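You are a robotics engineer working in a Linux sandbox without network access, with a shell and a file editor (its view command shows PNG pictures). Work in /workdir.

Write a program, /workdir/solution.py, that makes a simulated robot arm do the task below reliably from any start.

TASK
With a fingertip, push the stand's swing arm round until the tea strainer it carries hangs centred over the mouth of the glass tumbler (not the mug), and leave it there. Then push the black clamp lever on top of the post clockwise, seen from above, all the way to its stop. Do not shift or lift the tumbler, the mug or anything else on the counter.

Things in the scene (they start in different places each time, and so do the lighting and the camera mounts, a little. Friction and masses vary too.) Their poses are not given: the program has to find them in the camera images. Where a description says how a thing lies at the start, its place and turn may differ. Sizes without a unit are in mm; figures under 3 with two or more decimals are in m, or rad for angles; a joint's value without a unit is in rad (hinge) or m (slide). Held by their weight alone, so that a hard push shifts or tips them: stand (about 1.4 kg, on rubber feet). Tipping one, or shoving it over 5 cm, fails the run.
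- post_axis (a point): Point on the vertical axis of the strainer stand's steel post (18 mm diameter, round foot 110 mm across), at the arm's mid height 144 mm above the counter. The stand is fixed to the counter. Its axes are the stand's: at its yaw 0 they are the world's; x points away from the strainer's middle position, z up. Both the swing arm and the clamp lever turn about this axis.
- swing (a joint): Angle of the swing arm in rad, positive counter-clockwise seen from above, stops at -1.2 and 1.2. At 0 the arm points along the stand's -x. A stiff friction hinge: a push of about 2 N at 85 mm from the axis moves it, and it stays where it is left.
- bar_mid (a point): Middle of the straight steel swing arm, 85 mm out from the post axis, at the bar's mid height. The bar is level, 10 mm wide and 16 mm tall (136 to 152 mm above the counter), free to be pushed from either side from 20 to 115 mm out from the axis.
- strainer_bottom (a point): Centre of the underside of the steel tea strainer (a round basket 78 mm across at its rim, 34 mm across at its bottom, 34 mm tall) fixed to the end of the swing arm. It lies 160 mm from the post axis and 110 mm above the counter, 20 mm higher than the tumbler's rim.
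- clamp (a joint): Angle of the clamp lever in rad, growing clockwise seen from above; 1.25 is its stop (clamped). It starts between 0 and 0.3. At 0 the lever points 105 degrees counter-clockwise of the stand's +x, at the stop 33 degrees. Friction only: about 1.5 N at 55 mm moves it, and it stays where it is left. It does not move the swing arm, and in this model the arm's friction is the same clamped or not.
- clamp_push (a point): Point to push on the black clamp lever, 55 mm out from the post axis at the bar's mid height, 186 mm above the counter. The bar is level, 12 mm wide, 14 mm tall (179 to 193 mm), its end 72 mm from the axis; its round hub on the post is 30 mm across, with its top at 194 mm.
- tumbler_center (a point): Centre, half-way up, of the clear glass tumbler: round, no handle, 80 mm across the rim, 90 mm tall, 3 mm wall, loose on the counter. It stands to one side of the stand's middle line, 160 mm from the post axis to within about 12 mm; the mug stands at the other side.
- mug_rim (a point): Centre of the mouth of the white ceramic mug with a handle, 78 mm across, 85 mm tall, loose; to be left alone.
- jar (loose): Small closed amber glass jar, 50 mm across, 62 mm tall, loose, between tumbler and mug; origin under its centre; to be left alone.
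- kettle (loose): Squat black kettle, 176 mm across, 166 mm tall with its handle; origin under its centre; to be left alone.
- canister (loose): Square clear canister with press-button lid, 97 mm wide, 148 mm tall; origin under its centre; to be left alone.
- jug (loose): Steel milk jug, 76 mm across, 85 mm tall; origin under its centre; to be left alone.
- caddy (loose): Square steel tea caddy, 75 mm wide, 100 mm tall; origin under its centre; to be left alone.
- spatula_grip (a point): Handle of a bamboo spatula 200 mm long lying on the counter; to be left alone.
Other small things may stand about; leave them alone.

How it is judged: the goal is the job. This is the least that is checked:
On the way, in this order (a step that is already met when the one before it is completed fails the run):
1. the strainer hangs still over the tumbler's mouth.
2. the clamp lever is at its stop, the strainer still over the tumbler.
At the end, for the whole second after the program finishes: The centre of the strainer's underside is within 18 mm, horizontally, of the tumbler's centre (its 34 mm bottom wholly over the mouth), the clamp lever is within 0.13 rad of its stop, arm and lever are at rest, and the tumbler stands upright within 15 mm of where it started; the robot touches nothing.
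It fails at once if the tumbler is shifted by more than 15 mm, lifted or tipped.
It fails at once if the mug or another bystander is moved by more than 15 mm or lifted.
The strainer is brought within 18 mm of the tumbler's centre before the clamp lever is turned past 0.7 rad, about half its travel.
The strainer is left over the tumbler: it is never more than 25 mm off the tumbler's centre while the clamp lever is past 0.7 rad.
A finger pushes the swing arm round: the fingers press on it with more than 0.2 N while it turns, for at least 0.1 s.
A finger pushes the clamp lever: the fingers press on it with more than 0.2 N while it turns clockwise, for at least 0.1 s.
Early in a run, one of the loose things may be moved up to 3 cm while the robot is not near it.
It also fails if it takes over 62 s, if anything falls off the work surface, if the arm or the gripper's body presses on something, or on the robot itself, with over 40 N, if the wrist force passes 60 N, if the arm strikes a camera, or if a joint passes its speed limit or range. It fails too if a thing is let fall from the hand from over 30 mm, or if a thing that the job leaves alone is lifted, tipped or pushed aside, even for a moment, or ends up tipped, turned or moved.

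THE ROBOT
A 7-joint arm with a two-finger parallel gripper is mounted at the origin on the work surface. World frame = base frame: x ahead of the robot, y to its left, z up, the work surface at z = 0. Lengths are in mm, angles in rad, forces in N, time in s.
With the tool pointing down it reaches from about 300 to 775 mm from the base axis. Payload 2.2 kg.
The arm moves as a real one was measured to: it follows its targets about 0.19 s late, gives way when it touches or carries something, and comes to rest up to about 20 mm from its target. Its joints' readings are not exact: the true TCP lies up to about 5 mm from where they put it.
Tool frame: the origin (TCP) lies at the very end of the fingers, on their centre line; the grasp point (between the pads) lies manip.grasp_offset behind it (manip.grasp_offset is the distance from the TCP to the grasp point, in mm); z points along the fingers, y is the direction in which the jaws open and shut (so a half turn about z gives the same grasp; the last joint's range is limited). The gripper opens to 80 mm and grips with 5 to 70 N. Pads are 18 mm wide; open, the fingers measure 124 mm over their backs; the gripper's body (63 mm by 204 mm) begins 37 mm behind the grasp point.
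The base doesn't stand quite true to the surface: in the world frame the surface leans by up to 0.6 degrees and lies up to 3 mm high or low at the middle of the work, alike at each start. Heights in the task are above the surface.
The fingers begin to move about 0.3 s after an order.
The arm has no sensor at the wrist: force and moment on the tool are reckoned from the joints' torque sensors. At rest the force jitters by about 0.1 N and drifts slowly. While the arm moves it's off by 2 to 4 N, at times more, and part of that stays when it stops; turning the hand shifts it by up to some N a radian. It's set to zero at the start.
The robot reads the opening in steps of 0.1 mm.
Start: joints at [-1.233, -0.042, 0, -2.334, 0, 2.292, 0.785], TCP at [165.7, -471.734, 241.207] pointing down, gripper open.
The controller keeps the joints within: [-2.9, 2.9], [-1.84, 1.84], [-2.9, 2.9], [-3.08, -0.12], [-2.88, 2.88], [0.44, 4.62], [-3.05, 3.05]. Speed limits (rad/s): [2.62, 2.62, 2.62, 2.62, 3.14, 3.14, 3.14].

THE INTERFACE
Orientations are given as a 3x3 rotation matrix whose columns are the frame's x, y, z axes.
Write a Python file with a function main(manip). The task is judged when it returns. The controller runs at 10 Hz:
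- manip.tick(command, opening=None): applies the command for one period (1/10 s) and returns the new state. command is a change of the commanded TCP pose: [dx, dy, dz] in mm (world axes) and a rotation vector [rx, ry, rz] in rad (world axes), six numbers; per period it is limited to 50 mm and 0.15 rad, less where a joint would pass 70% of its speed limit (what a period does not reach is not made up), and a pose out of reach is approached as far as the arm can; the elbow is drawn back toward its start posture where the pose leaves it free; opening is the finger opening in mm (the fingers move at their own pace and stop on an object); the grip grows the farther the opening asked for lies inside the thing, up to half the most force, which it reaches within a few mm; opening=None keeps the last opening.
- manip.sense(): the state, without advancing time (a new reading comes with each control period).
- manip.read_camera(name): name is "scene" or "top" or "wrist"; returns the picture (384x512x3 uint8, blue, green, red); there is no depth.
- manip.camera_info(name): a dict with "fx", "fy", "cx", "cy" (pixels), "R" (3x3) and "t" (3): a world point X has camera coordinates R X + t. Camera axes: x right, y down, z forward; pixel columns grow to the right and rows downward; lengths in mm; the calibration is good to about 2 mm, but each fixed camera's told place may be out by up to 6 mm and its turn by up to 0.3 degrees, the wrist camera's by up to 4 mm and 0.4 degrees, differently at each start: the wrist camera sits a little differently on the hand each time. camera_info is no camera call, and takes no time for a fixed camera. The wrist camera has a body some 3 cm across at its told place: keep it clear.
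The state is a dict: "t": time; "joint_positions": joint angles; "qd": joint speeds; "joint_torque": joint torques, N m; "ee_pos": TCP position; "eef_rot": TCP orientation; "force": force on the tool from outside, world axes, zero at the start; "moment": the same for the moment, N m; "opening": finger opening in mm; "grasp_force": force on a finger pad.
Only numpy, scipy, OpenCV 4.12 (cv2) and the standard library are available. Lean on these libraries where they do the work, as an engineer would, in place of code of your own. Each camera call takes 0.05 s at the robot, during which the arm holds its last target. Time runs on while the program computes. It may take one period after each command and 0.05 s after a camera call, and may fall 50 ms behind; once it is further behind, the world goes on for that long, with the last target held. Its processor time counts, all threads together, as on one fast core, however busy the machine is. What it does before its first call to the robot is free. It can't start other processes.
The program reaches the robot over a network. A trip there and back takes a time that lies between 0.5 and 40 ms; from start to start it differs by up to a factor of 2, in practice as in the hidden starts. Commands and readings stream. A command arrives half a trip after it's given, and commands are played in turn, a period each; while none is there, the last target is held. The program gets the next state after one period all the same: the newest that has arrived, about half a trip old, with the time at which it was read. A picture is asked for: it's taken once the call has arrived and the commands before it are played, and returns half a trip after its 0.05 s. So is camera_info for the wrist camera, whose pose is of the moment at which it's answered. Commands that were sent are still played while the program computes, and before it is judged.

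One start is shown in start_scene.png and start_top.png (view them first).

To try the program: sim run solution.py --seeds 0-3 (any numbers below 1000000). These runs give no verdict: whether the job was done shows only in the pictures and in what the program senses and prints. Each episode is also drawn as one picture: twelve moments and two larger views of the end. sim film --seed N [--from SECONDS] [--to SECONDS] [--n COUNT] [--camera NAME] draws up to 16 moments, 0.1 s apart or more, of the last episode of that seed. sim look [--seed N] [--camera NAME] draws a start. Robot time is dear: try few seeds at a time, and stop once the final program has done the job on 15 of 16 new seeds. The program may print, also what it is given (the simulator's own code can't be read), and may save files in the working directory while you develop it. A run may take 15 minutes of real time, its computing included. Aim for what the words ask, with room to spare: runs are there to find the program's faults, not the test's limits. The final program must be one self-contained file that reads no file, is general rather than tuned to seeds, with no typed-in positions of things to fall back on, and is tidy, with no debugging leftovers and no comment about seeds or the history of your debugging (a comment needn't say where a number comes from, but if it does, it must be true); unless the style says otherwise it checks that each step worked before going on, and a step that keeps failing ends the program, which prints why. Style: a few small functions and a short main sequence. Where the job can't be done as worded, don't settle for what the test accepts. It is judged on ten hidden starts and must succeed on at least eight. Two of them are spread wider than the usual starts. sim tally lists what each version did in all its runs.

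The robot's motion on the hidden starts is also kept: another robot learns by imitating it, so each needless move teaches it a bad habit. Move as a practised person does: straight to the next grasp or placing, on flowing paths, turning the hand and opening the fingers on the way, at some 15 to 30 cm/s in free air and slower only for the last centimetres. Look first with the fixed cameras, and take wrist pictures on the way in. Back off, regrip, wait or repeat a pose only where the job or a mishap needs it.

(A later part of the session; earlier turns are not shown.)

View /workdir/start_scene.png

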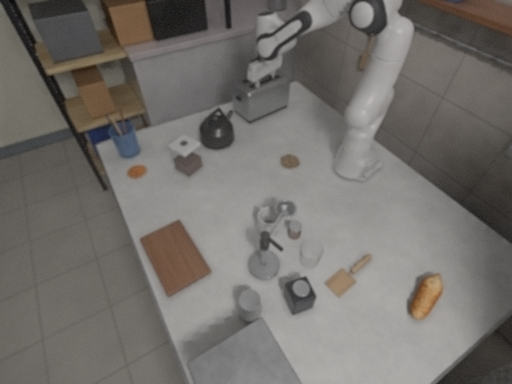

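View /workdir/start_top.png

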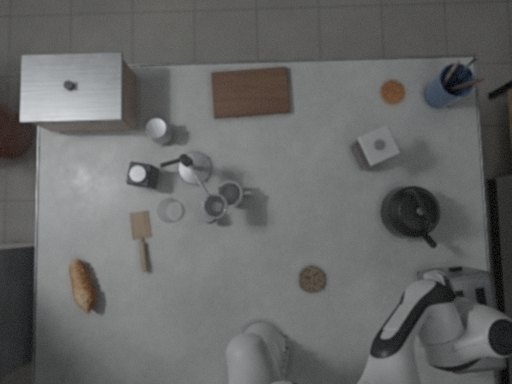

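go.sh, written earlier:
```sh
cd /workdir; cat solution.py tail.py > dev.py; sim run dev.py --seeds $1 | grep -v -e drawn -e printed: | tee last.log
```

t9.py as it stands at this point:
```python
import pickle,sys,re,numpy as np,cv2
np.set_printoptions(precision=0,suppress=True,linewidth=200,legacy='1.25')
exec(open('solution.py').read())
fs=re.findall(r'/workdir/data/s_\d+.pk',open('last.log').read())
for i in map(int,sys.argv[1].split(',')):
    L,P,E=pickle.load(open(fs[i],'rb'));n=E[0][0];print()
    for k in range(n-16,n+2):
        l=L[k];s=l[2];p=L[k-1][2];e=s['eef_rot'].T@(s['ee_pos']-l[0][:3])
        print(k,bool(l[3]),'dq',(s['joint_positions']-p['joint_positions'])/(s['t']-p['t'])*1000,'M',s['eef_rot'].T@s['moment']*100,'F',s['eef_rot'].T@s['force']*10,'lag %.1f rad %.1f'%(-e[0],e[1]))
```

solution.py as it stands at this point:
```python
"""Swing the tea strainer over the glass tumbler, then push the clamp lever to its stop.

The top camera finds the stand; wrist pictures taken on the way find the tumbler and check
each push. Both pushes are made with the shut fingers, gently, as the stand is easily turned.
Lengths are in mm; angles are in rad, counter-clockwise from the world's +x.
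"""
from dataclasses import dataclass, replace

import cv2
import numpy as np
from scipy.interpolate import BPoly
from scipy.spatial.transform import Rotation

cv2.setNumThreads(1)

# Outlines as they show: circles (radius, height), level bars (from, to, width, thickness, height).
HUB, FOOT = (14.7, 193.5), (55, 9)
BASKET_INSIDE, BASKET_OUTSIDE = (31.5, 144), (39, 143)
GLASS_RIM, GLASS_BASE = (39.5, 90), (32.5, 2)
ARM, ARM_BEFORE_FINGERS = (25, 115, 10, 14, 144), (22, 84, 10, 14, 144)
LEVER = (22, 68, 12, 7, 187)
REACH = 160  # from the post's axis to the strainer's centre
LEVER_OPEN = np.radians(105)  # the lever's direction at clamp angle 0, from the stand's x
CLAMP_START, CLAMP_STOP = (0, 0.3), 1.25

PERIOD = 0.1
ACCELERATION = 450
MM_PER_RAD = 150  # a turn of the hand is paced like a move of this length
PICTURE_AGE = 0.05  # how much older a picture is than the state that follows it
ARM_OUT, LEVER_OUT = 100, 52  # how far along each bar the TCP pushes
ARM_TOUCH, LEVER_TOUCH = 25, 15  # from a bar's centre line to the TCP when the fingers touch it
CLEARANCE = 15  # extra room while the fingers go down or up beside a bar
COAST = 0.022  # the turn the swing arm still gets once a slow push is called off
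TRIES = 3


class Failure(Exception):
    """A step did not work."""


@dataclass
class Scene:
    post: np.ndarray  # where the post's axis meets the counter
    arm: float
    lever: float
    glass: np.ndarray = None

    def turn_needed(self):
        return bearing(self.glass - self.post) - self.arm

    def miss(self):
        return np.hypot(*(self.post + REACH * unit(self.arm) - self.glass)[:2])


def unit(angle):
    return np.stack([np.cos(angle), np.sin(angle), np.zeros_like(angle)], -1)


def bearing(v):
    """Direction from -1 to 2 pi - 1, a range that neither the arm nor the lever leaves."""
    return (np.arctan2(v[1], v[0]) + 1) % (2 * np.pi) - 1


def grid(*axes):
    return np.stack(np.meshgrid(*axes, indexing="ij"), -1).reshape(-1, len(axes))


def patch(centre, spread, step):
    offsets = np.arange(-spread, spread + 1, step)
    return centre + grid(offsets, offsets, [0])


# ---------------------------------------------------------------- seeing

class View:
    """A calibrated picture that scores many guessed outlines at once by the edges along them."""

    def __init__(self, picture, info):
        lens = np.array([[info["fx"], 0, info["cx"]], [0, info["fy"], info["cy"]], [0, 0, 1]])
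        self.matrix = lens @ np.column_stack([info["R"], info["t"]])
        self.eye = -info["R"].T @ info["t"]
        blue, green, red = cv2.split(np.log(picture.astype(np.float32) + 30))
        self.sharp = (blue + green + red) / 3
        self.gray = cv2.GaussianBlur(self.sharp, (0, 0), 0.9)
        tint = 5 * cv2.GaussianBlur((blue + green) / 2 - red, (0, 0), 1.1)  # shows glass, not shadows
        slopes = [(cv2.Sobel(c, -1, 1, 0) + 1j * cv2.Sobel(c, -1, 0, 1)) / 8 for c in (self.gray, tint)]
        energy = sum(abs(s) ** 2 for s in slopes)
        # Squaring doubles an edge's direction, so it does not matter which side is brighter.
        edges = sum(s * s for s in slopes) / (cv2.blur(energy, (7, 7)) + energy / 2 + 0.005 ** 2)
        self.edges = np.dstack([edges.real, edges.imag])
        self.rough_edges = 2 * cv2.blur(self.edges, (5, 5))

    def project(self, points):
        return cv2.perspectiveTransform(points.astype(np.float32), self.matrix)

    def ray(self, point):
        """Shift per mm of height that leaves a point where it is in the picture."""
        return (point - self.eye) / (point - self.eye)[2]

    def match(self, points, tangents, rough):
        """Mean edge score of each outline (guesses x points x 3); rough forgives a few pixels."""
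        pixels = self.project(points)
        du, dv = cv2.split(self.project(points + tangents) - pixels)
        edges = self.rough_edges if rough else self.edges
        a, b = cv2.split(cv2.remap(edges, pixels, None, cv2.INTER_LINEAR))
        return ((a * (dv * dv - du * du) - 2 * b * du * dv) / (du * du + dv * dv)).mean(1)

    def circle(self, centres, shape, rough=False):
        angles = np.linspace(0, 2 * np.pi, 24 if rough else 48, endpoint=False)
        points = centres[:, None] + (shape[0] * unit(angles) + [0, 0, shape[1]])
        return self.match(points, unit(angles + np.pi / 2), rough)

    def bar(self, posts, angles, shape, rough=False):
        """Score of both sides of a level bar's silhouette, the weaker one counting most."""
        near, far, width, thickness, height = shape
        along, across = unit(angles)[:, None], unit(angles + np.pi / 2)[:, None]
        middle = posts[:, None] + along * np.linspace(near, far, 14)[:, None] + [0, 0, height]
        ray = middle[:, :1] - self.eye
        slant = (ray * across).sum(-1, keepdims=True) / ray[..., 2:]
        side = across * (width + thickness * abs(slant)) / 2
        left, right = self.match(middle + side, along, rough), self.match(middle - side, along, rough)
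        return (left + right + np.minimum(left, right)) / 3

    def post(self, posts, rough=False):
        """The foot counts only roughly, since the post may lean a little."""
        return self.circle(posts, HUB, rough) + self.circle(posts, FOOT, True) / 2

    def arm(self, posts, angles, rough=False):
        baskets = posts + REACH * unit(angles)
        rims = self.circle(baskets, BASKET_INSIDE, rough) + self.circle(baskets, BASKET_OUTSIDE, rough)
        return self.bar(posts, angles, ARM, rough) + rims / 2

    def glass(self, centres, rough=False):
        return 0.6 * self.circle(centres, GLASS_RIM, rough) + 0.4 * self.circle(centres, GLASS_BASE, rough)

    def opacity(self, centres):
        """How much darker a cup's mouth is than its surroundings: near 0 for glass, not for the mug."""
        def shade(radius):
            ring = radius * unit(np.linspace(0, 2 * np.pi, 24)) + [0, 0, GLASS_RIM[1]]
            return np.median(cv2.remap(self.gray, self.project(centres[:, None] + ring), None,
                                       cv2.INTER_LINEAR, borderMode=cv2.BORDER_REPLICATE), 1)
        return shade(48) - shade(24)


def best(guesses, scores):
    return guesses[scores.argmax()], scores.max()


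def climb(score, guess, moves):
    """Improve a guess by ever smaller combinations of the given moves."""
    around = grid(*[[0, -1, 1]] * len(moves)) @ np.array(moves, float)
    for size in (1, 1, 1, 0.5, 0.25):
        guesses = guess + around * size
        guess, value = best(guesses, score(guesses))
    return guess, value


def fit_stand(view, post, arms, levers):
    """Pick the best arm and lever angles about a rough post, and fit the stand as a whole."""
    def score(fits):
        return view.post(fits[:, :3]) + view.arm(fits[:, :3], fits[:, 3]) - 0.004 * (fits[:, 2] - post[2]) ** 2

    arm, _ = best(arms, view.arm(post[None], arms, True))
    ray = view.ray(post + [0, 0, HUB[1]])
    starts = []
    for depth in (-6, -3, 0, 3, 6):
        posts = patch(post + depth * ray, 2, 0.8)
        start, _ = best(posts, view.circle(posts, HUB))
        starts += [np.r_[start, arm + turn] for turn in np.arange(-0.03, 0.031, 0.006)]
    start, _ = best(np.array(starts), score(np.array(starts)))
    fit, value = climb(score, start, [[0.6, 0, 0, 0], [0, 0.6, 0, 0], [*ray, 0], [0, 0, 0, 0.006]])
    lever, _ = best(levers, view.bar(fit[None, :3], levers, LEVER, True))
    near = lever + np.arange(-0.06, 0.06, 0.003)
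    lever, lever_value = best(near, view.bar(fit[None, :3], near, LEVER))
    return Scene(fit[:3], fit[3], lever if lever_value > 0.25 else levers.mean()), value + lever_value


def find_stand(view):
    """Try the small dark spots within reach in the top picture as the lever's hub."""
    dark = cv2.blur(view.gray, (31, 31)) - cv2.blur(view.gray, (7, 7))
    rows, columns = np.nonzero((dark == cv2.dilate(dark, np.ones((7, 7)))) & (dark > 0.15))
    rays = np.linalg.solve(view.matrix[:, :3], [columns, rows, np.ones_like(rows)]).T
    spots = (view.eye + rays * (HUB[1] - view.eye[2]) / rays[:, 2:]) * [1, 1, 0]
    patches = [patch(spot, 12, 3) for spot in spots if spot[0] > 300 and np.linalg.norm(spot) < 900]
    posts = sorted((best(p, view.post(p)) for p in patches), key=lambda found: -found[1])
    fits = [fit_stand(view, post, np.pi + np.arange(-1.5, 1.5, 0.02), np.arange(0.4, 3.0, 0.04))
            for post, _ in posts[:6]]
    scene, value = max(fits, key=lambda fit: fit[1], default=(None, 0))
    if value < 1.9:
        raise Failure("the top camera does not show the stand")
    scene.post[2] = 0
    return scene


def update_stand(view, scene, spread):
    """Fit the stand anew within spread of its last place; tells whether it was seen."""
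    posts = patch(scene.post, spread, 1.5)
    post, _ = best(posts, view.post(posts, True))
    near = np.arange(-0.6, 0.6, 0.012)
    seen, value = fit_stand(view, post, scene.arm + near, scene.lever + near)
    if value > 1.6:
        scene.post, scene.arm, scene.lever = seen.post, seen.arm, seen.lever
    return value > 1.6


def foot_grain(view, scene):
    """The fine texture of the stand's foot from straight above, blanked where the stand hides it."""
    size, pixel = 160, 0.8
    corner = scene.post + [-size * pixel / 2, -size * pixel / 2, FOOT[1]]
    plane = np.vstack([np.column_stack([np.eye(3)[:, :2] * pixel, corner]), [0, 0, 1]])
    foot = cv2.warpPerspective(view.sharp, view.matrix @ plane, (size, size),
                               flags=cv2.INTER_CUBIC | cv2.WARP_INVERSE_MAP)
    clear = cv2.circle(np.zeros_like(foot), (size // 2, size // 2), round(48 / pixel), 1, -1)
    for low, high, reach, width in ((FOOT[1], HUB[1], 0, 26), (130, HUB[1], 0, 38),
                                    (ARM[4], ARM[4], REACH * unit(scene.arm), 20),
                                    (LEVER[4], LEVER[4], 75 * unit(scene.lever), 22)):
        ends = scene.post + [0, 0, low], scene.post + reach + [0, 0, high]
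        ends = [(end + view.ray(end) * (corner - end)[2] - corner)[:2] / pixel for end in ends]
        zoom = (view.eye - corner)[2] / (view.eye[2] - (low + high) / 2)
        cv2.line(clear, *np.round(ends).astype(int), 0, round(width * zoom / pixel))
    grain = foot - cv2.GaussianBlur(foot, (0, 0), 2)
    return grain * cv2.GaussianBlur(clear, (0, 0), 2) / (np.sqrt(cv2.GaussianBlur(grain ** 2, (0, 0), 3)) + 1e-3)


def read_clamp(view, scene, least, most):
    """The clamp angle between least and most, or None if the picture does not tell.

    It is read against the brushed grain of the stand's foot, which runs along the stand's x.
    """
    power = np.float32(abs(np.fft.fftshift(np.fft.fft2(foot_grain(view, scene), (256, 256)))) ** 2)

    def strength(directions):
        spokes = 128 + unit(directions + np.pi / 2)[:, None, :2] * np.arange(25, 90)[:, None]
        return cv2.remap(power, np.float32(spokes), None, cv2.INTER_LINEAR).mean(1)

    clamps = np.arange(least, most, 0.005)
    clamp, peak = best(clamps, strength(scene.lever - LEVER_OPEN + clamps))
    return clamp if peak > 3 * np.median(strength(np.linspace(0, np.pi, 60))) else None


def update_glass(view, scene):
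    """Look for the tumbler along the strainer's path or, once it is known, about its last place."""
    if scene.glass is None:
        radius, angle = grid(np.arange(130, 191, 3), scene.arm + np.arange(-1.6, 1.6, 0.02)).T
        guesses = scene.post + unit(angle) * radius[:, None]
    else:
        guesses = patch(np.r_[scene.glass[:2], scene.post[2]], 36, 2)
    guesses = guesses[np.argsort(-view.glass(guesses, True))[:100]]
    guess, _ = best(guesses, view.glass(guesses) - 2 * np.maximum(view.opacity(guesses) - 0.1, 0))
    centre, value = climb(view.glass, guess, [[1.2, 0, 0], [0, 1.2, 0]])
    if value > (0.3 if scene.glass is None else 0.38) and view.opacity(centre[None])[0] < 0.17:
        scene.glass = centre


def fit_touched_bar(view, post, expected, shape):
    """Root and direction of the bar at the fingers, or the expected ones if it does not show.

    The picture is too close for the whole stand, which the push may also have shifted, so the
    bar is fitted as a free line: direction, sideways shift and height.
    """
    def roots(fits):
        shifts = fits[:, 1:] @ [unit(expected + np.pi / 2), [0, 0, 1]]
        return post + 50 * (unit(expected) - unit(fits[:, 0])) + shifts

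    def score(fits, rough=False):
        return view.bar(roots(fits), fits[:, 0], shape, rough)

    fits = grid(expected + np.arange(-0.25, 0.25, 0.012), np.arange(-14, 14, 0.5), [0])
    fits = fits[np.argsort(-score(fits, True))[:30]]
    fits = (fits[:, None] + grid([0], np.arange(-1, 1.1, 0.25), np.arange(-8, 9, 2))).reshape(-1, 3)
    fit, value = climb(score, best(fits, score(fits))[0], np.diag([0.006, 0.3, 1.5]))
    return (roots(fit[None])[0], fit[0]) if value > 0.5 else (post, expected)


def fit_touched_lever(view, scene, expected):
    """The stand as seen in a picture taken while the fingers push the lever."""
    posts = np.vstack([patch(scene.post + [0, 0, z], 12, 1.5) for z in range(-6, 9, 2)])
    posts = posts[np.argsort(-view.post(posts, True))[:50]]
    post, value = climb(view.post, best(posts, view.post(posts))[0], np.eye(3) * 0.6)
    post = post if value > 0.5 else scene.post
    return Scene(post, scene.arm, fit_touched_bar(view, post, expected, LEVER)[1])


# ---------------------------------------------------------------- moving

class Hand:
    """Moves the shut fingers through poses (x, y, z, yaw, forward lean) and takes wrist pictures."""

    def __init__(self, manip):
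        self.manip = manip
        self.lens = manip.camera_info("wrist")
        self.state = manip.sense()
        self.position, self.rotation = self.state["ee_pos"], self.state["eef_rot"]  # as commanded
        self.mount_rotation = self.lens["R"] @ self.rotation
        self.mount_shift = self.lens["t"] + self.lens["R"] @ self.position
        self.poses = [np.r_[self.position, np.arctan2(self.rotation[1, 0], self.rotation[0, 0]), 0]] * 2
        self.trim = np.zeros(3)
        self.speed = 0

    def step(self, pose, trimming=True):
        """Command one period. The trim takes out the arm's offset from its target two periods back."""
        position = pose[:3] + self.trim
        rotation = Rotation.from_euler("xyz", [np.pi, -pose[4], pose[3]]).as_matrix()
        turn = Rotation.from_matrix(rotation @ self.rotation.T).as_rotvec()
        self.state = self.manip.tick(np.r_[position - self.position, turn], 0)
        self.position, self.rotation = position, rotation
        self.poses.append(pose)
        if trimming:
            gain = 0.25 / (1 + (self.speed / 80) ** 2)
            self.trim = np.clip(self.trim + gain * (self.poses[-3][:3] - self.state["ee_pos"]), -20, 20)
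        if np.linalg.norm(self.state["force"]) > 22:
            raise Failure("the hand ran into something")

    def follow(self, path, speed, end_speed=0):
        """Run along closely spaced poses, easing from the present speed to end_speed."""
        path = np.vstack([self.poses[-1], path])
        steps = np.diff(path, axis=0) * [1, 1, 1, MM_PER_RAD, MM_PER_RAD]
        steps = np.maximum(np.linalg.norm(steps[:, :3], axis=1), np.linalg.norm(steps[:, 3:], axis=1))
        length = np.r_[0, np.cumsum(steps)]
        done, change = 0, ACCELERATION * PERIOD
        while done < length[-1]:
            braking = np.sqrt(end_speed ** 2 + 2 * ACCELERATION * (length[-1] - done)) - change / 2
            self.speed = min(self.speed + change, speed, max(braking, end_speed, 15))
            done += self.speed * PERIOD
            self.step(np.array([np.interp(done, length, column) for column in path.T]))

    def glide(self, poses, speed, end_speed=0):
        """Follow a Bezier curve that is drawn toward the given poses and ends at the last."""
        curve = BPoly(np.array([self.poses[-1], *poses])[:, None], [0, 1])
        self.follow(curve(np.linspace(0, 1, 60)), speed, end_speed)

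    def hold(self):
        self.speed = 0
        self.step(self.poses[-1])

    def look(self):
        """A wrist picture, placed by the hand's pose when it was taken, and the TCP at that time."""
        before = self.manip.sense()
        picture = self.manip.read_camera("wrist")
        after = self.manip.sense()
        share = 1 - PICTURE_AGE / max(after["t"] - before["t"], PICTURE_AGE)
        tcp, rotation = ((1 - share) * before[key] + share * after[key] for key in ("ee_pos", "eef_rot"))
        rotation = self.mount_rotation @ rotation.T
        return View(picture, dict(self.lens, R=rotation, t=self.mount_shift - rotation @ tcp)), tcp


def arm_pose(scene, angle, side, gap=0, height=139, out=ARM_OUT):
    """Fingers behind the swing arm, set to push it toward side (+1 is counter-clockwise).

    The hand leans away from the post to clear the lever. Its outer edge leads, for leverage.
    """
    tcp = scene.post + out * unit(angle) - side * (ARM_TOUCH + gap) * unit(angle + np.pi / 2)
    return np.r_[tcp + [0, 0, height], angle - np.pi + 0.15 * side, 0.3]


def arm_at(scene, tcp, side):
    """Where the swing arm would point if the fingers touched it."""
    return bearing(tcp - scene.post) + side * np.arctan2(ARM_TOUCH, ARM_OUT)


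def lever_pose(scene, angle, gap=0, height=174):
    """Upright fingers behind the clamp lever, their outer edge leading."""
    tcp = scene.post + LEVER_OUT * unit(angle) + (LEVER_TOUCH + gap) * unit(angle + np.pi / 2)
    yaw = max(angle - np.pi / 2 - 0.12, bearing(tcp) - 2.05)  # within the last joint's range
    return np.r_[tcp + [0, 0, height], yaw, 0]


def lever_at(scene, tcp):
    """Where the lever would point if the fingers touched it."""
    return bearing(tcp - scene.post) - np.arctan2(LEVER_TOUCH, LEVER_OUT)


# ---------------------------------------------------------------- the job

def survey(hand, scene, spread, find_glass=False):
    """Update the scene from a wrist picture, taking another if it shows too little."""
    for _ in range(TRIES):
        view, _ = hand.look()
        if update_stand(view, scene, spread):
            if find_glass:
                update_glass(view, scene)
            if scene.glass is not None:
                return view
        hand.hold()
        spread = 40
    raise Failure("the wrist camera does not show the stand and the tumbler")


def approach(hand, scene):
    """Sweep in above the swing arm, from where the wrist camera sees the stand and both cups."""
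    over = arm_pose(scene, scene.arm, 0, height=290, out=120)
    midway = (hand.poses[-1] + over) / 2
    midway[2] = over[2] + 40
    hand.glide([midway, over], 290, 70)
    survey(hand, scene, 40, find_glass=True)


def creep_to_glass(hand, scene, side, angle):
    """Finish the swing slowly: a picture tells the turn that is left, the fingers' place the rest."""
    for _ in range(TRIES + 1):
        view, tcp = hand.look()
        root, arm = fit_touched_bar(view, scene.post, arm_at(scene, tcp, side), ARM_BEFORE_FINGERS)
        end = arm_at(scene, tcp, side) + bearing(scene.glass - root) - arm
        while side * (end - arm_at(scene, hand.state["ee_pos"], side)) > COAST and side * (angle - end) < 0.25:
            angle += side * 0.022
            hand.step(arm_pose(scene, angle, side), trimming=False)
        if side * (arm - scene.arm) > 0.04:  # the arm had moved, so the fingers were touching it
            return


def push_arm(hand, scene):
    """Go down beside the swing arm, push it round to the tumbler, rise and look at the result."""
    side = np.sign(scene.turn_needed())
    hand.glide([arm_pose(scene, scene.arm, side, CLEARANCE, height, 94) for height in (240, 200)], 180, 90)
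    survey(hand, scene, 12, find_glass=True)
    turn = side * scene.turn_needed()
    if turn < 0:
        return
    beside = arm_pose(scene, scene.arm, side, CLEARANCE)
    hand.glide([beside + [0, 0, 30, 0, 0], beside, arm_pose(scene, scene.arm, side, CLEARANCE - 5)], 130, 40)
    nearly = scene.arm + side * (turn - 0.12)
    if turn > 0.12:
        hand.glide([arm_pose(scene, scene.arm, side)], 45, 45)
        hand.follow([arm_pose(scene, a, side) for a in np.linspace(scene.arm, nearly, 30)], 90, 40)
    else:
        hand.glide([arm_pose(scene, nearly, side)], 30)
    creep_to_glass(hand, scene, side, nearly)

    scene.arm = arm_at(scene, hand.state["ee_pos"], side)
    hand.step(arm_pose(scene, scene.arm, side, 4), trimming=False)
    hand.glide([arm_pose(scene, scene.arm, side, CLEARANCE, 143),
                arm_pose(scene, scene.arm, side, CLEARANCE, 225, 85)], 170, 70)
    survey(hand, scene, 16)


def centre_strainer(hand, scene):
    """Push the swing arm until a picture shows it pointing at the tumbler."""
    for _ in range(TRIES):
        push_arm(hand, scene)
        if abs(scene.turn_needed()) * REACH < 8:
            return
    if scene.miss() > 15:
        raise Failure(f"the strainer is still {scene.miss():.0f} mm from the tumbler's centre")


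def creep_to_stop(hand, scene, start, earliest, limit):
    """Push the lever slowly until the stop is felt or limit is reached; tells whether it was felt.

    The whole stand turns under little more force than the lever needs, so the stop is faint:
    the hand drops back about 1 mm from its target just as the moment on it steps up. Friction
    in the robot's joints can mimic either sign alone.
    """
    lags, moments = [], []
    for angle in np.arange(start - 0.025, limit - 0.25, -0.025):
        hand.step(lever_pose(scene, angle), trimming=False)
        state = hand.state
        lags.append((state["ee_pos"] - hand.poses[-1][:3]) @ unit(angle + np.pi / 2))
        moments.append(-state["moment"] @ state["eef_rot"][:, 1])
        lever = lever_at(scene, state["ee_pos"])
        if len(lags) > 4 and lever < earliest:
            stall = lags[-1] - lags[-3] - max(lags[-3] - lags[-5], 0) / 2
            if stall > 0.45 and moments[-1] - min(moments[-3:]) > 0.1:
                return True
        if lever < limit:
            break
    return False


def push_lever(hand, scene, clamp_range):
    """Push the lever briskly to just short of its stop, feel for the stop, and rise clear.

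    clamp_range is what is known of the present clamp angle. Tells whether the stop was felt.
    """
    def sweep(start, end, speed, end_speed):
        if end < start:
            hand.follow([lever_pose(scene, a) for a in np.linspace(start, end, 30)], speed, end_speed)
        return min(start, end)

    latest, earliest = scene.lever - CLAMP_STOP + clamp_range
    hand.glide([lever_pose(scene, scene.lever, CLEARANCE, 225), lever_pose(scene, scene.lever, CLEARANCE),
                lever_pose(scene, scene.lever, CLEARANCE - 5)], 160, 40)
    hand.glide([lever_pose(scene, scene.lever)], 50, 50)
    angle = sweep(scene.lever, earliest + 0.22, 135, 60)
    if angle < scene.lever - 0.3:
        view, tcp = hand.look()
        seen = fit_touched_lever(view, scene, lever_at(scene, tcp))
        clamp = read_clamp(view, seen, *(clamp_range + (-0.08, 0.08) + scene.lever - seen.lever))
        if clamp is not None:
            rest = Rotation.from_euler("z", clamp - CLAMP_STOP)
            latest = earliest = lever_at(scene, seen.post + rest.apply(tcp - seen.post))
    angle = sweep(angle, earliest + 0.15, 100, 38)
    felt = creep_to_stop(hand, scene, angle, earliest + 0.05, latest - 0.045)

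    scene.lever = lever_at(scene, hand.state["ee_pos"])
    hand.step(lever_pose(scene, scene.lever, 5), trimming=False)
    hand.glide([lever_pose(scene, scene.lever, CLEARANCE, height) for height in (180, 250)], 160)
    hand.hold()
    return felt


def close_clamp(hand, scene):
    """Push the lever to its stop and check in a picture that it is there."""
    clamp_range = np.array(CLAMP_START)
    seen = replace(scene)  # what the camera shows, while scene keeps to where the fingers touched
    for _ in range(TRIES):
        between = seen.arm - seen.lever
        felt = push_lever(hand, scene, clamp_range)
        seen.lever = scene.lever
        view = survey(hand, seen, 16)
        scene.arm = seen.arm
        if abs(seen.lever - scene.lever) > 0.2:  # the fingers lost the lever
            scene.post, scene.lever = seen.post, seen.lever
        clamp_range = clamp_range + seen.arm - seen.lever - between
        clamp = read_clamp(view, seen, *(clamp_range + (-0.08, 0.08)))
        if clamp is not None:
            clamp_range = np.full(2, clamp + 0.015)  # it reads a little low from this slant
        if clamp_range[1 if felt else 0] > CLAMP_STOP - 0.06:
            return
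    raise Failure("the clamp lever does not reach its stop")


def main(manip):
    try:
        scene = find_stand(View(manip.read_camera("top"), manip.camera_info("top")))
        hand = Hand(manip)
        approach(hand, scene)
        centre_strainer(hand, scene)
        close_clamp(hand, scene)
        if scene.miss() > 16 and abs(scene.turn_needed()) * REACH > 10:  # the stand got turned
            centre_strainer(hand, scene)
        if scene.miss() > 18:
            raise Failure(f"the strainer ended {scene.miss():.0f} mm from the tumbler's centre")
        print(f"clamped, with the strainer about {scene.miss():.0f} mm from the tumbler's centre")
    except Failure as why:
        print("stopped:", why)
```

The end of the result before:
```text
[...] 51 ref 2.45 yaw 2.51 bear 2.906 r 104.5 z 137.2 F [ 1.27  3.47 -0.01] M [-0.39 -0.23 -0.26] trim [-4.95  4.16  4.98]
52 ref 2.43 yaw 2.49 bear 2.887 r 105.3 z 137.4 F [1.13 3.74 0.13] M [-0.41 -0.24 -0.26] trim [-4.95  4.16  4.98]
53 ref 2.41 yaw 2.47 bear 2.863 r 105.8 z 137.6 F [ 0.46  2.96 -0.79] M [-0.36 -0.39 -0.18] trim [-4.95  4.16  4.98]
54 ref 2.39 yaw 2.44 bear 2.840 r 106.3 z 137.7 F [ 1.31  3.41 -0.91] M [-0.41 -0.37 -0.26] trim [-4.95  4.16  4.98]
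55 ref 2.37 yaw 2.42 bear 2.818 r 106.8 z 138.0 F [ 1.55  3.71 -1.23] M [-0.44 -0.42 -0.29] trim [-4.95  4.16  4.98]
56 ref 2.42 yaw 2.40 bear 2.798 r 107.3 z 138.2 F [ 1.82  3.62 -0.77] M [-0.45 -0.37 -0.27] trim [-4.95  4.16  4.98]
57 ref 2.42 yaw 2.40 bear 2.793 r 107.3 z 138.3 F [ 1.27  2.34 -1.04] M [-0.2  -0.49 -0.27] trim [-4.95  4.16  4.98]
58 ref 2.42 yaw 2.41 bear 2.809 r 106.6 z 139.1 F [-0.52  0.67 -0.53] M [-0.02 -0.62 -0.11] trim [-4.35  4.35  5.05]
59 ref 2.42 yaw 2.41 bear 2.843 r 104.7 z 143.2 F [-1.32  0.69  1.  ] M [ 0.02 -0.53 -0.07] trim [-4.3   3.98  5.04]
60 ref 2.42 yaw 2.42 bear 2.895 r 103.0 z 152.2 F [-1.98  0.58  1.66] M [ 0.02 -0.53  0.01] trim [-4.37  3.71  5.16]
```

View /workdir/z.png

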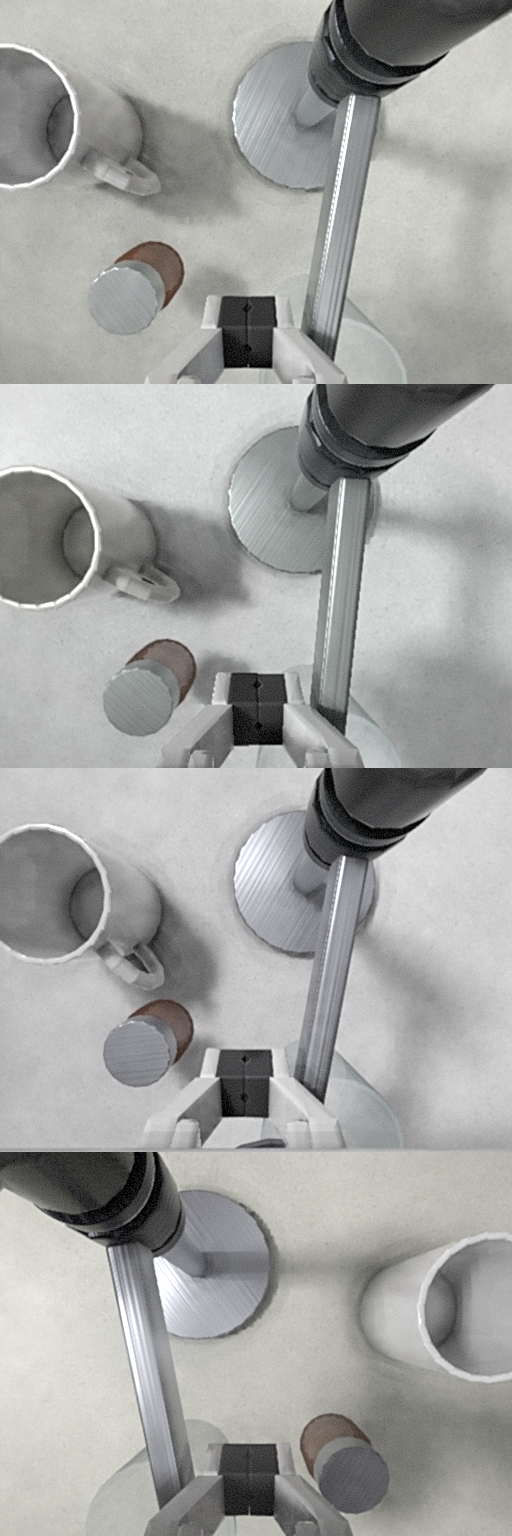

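```bash
cd /workdir; (sed 's/nearly, 30)\], 90, 40)/nearly, 30)], 50, 40)/' solution.py; cat tail.py) > dev2.py; sim run dev2.py --seeds 101,105,102 | grep -e seed.*ran -e peaks -e stand -e CHECK
```

```text
seed 101: ran (15.96 s)
  peaks (forces smoothed over 0.04 s; joint_speed as a share of its limit): {'wrist_N': 2.9, 'joint_speed': 0.63}
    25 stand True [575.4  -8.2  -1. ] arm 2.826 lever 1.392 val 3.82 
    32 stand True [576.   -7.6  -2. ] arm 2.823 lever 1.401 val 3.10 side 136.4 miss 133.3
    79 stand True [569.9 -11.6  -3.2] arm 3.688 lever 1.683 val 2.68 side -4.4 miss 7.5
    123 stand True [570.5 -12.5  -3.5] arm 3.638 lever 0.614 val 3.02 side 2.4 miss 6.4
    CHECK side 2.9 radial -1.3 val 0.26 total 3.2 glass_shift 7.6
seed 105: ran (16.04 s, 0.07 s of it while the program computed)
  peaks (forces smoothed over 0.04 s; joint_speed as a share of its limit): {'wrist_N': 3.84, 'joint_speed': 0.63}
    26 stand True [598.4 -10.7  -1.5] arm 2.839 lever 1.337 val 3.51 
    33 stand True [599.  -10.4  -3.5] arm 2.836 lever 1.343 val 2.91 side 119.3 miss 117.7
    74 stand True [600.9 -10.8  -6.2] arm 3.598 lever 1.421 val 2.62 side -5.2 miss 6.3
    121 stand True [591.6 -13.5  -6.5] arm 3.552 lever 0.306 val 2.59 side 3.7 miss 7.1
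    CHECK side 2.6 radial 3.9 val 0.36 total 4.7 glass_shift 4.7
seed 102: ran (20.02 s, 0.07 s of it while the program computed)
  peaks (forces smoothed over 0.04 s; joint_speed as a share of its limit): {'wrist_N': 3.6, 'joint_speed': 0.59}
    26 stand True [583.9  56.9  -5. ] arm 3.199 lever 1.904 val 3.27 
    33 stand True [584.7  59.7  -5.5] arm 3.202 lever 1.910 val 2.66 side 155.9 miss 152.8
    83 stand True [580.6  59.4  -8.5] arm 4.249 lever 1.910 val 2.30 side -9.3 miss 9.3
    90 stand True [579.8  57.8  -8.5] arm 4.228 lever 1.910 val 2.74 side -6.0 miss 6.2
    110 stand True [579.6  57.7  -9.2] arm 4.225 lever 1.916 val 2.87 side -5.4 miss 5.6
    156 stand True [582.8  53.9  -9. ] arm 4.204 lever 0.830 val 2.91 side -6.7 miss 7.4
    CHECK side -12.3 radial 3.6 val 0.22 total 12.8 glass_shift 5.2
```

```bash
cd /workdir; python3 - <<'E'
s=open('solution.py').read()
def rep(a,b):
    global s
    assert s.count(a)==1,a
    s=s.replace(a,b)
rep("nearly, 30)], 90, 40)","nearly, 30)], 65, 40)")
rep("COAST = 0.022","COAST = 0.035")
rep("    if turn < 0:\n","    if turn * REACH < CENTRED:\n")
rep("* REACH < 8:","* REACH < CENTRED:")
rep("TRIES = 3","CENTRED = 8  # sideways miss of the strainer that needs no further push\nTRIES = 3")
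open('solution.py','w').write(s)
E
cat > sheet.py <<'E'
import pickle,re,cv2,numpy as np
exec(open('/workdir/solution.py').read());exec(open('/workdir/ov.py').read())
T=[]
for f in re.findall(r'/workdir/data/s_\d+.pk',open('/workdir/last.log').read()):
    p,i,n,s=pickle.load(open(f,'rb'))[1][-1];s=Scene(**s);s.glass=s.glass-s.post;T.append(overlay(p,View(p,i),s)[:680,270:770])
cv2.imwrite('/workdir/z.png',np.vstack([np.hstack(T[k:k+4]) for k in range(0,len(T),4)]))
E
bash go.sh 200-211 | grep -v -e data/ -e touch -e 'glass None' | cut -c1-130; python3 sheet.py
```

View /workdir/z.png

```text
seed 200: ran (15.04 s, 0.08 s of it while the program computed)
  peaks (forces smoothed over 0.04 s; joint_speed as a share of its limit): {'wrist_N': 3.42, 'joint_speed': 0.51}
    24 stand True [642.9 -50.3  -3. ] arm 3.166 lever 1.730 val 2.63 
    32 stand True [640.9 -50.3  -6.2] arm 3.164 lever 1.721 val 2.46 side -109.2 miss 105.7
    70 stand True [642.7 -50.2  -3.5] arm 2.525 lever 1.721 val 2.41 side -5.0 miss 5.1
       clamp 0.772 range 0.57 1.03
    107 felt True at 1.255 lags [3.  3.4 4.  4.4 4.9 5.2 6.2] M [22, 23, 19, 19, 21, 45, 44]
    117 stand True [637.3 -57.3 -11.2] arm 2.490 lever 0.617 val 3.14 side -8.4 miss 8.4
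       clamp 1.239 range 0.99 1.45
    clamped, with the strainer about 1 mm from the tumbler's centre
    T 12.4
    CHECK side -2.1 radial 0.6 val 0.34 total 2.2 glass_shift 5.7
seed 201: ran (14.95 s, 0.07 s of it while the program computed)
  peaks (forces smoothed over 0.04 s; joint_speed as a share of its limit): {'wrist_N': 2.9, 'joint_speed': 0.5}
    27 stand True [613.4  22.4  -3. ] arm 2.862 lever 1.642 val 3.65 
    35 stand True [612.7  26.   -5.2] arm 2.871 lever 1.654 val 2.70 side -85.9 miss 83.2
    69 stand True [613.5  24.7  -5.2] arm 2.309 lever 1.654 val 2.91 side 2.7 miss 3.0
       clamp 0.702 range 0.55 1.01
    107 felt True at 1.253 lags [3.4 3.7 4.  4.3 4.5 4.8 5.8] M [-12, -8, -6, -9, -5, -12, 24]
    117 stand True [609.6  20.3  -9. ] arm 2.297 lever 0.480 val 3.26 side -1.3 miss 1.5
       clamp 1.232 range 1.08 1.54
    clamped, with the strainer about 5 mm from the tumbler's centre
    T 12.3
    CHECK side 3.7 radial -1.5 val 0.32 total 4.0 glass_shift 6.4
seed 202: ran (15.14 s, 0.07 s of it while the program computed)
  peaks (forces smoothed over 0.04 s; joint_speed as a share of its limit): {'wrist_N': 2.61, 'joint_speed': 0.63}
    26 stand True [629.8   9.   -4.2] arm 3.071 lever 1.502 val 3.41 
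    34 stand True [630.   10.4  -4. ] arm 3.072 lever 1.511 val 2.83 side 111.5 miss 108.1
    73 stand True [626.6   2.3  -7.2] arm 3.727 lever 1.793 val 2.78 side -0.5 miss 12.2
       clamp 0.9 range 0.54 1.00
    104 felt True at 1.306 lags [1.2 1.3 1.4 1.3 1.3 1.2 1.7] M [29, 31, 25, 23, 23, 40, 37]
    114 stand True [626.    3.3  -8.8] arm 3.694 lever 0.799 val 2.60 side 6.0 miss 13.5
       clamp 1.241 range 0.88 1.34
    clamped, with the strainer about 13 mm from the tumbler's centre
    T 12.0
    CHECK side 6.7 radial -5.9 val 0.19 total 8.9 glass_shift 9.1
seed 203: ran (14.22 s, 0.07 s of it while the program computed)
  peaks (forces smoothed over 0.04 s; joint_speed as a share of its limit): {'wrist_N': 2.68, 'joint_speed': 0.46}
    25 stand True [ 676.1 -162.9   -4.5] arm 2.350 lever 1.089 val 3.52 
    33 stand True [ 673.8 -161.    -5.8] arm 2.352 lever 1.107 val 2.78 side -75.3 miss 75.0
    65 stand True [ 674.2 -162.3   -5.5] arm 1.876 lever 1.101 val 2.67 side 2.9 miss 6.7
       clamp 0.813 range 0.52 0.98
    100 felt True at 1.258 lags [3.6 3.9 4.2 4.6 4.9 5.2 5.7] M [15, 8, 9, 16, 22, 20, 40]
    110 stand True [ 668.9 -163.9  -11.2] arm 1.861 lever 0.082 val 3.46 side -0.0 miss 5.9
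       clamp 1.229 range 0.92 1.38
    clamped, with the strainer about 8 mm from the tumbler's centre
    T 11.5
    CHECK side 4.7 radial 5.7 val 0.37 total 7.4 glass_shift 6.0
seed 204: ran (14.8 s, 0.07 s of it while the program computed)
  peaks (forces smoothed over 0.04 s; joint_speed as a share of its limit): {'wrist_N': 2.71, 'joint_speed': 0.5}
    30 stand True [587.5 195.4  -3.2] arm 3.170 lever 1.879 val 3.42 
    37 stand True [586.3 198.2  -4.5] arm 3.178 lever 1.888 val 2.90 side -72.8 miss 71.1
    69 stand True [587.8 197.5  -6.2] arm 2.703 lever 1.891 val 2.70 side 2.0 miss 2.1
       clamp 0.771 range 0.53 0.99
    105 felt True at 1.273 lags [3.  3.2 3.4 3.6 3.8 4.  4.6] M [32, 33, 40, 28, 6, 7, 18]
    115 stand True [586.5 191.   -9.8] arm 2.692 lever 0.813 val 3.19 side -2.8 miss 2.9
       clamp 1.228 range 0.99 1.45
    clamped, with the strainer about 4 mm from the tumbler's centre
    T 12.1
    CHECK side 1.7 radial -1.7 val 0.33 total 2.5 glass_shift 7.2
seed 205: ran (14.12 s, 0.07 s of it while the program computed)
  peaks (forces smoothed over 0.04 s; joint_speed as a share of its limit): {'wrist_N': 3.09, 'joint_speed': 0.5}
    22 stand True [ 623.2 -180.2   -0.2] arm 2.708 lever 1.343 val 3.20 
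    29 stand True [ 622.6 -177.9   -1. ] arm 2.711 lever 1.349 val 3.06 side -80.2 miss 77.6
    63 stand True [ 623.3 -179.7   -2.8] arm 2.207 lever 1.355 val 2.98 side -0.6 miss 5.4
       clamp 0.869 range 0.59 1.05
    99 felt True at 1.294 lags [3.2 3.4 3.7 3.9 4.2 4.4 5.1] M [42, 47, 44, 50, 53, 55, 76]
    109 stand True [ 616.8 -185.4   -7. ] arm 2.189 lever 0.306 val 3.12 side -6.6 miss 7.9
       clamp 1.241 range 0.95 1.41
    clamped, with the strainer about 6 mm from the tumbler's centre
    T 11.4
    CHECK side 1.8 radial -5.2 val 0.40 total 5.5 glass_shift 6.8
seed 206: ran (15.69 s, 0.07 s of it while the program computed)
  peaks (forces smoothed over 0.04 s; joint_speed as a share of its limit): {'wrist_N': 2.42, 'joint_speed': 0.57}
    27 stand True [672.6  70.4  -2.8] arm 3.458 lever 1.971 val 2.86 
    34 stand True [673.1  71.2  -3. ] arm 3.459 lever 1.977 val 2.79 side 102.7 miss 99.4
    71 stand True [670.6  71.4  -6.8] arm 4.151 lever 1.977 val 2.32 side -5.6 miss 8.4
       clamp 0.774 range 0.56 1.02
    108 felt True at 1.292 lags [1.7 1.7 1.8 1.8 1.9 2.3 3.3] M [66, 56, 64, 58, 66, 65, 78]
    118 stand True [671.2  65.2  -6. ] arm 4.114 lever 0.840 val 2.68 side -3.9 miss 11.8
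       clamp 1.235 range 1.02 1.48
    clamped, with the strainer about 6 mm from the tumbler's centre
    T 12.3
    CHECK side -7.0 radial -4.6 val 0.31 total 8.4 glass_shift 3.4
seed 207: ran (15.34 s, 0.08 s of it while the program computed)
  peaks (forces smoothed over 0.04 s; joint_speed as a share of its limit): {'wrist_N': 2.1, 'joint_speed': 0.62}
    26 stand True [561.8 134.9  -4.8] arm 3.766 lever 2.112 val 1.83 
    33 stand True [570.7 143.5  -5.5] arm 3.772 lever 2.289 val 3.03 side 84.9 miss 83.0
    67 stand True [566.1 143.2  -5.5] arm 4.355 lever 2.289 val 2.62 side -5.2 miss 8.9
       clamp 0.667 range 0.55 1.01
    104 felt False at 1.299 lags [1.5 1.7 1.7 1.7 1.7 2.  2.7] M [22, 22, 24, 39, 36, 50, 42]
    114 stand True [571.1 136.7  -6.8] arm 4.322 lever 1.051 val 2.34 side -7.6 miss 13.4
       clamp 1.24 range 1.13 1.59
    clamped, with the strainer about 7 mm from the tumbler's centre
    T 12.0
    CHECK side -7.1 radial -6.5 val 0.40 total 9.7 glass_shift 3.1
seed 208: ran (16.52 s, 0.07 s of it while the program computed)
  peaks (forces smoothed over 0.04 s; joint_speed as a share of its limit): {'wrist_N': 3.07, 'joint_speed': 0.64}
    29 stand True [578.  139.2  -0.2] arm 3.046 lever 1.873 val 3.40 
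    36 stand True [577.6 140.7  -1. ] arm 3.045 lever 1.879 val 2.74 side 149.4 miss 148.2
    78 stand True [580.1 140.8  -5.2] arm 3.962 lever 1.888 val 2.75 side -1.2 miss 8.7
       clamp 0.737 range 0.64 1.10
    115 felt True at 1.295 lags [1.9 2.  2.1 2.2 2.3 2.4 3.4] M [26, 27, 28, 27, 26, 33, 44]
    125 stand True [573.4 135.9  -5. ] arm 3.955 lever 0.660 val 2.57 side 1.4 miss 1.5
       clamp 1.251 range 1.14 1.60
    clamped, with the strainer about 9 mm from the tumbler's centre
    T 13.1
    CHECK side 2.9 radial 7.8 val 0.24 total 8.4 glass_shift 4.8
seed 209: ran (15.62 s, 0.07 s of it while the program computed)
  peaks (forces smoothed over 0.04 s; joint_speed as a share of its limit): {'wrist_N': 3.09, 'joint_speed': 0.47}
    27 stand True [681.8  24.3  -0.2] arm 3.008 lever 1.698 val 3.21 
    34 stand True [679.7  27.1  -0.5] arm 3.014 lever 1.701 val 2.82 side -106.0 miss 102.3
    73 stand True [681.2  25.8  -0.8] arm 2.345 lever 1.707 val 2.70 side 1.2 miss 1.7
       clamp 0.646 range 0.52 0.98
    114 felt True at 1.264 lags [4.5 4.9 5.3 5.9 6.3 6.5 7.2] M [17, 17, 19, 20, 25, 19, 44]
    124 stand True [676.7  19.6  -8. ] arm 2.325 lever 0.505 val 3.17 side -3.2 miss 3.2
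       clamp 1.227 range 1.10 1.56
    clamped, with the strainer about 4 mm from the tumbler's centre
    T 12.9
    CHECK side 1.9 radial -0.3 val 0.35 total 1.9 glass_shift 7.8
seed 210: ran (16.32 s, 0.07 s of it while the program computed)
  peaks (forces smoothed over 0.04 s; joint_speed as a share of its limit): {'wrist_N': 2.74, 'joint_speed': 0.64}
    29 stand True [631.5  99.2  -2.8] arm 2.899 lever 1.669 val 3.27 
    37 stand True [631.5  97.3  -6.2] arm 2.888 lever 1.678 val 2.72 side 146.8 miss 137.2
    80 stand True [635.3  95.6  -5.8] arm 3.797 lever 1.687 val 2.51 side -3.9 miss 8.7
       clamp 0.822 range 0.62 1.08
    114 felt True at 1.284 lags [2.1 2.  2.  2.  2.  2.1 2.6] M [26, 25, 20, 22, 22, 15, 38]
    124 stand True [627.9  95.9  -6. ] arm 3.791 lever 0.568 val 2.54 side 2.1 miss 13.7
       clamp 1.228 range 1.03 1.49
    clamped, with the strainer about 8 mm from the tumbler's centre
    T 13.0
    CHECK side 0.8 radial -7.1 val 0.35 total 7.2 glass_shift 7.0
seed 211: ran (15.63 s, 0.07 s of it while the program computed)
  peaks (forces smoothed over 0.04 s; joint_speed as a share of its limit): {'wrist_N': 3.77, 'joint_speed': 0.53}
    25 stand True [606.1  65.5  -3.8] arm 3.623 lever 1.689 val 1.64 
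    32 stand True [614.1  72.7  -4. ] arm 3.630 lever 1.734 val 3.00 side -162.7 miss 158.0
    80 stand True [615.   73.4  -3.8] arm 2.619 lever 1.689 val 2.93 side -0.5 miss 5.6
       clamp 0.956 range 0.58 1.04
    114 felt True at 1.283 lags [3.8 4.3 4.7 4.8 4.7 4.6 5.6] M [20, 22, 20, 25, 27, 58, 49]
    124 stand True [610.3  66.6  -9. ] arm 2.586 lever 0.730 val 3.25 side -3.3 miss 6.1
       clamp 1.236 range 0.85 1.31
    clamped, with the strainer about 7 mm from the tumbler's centre
    T 13.0
    CHECK side 0.0 radial 9.1 val 0.40 total 9.1 glass_shift 2.3
12 run
```

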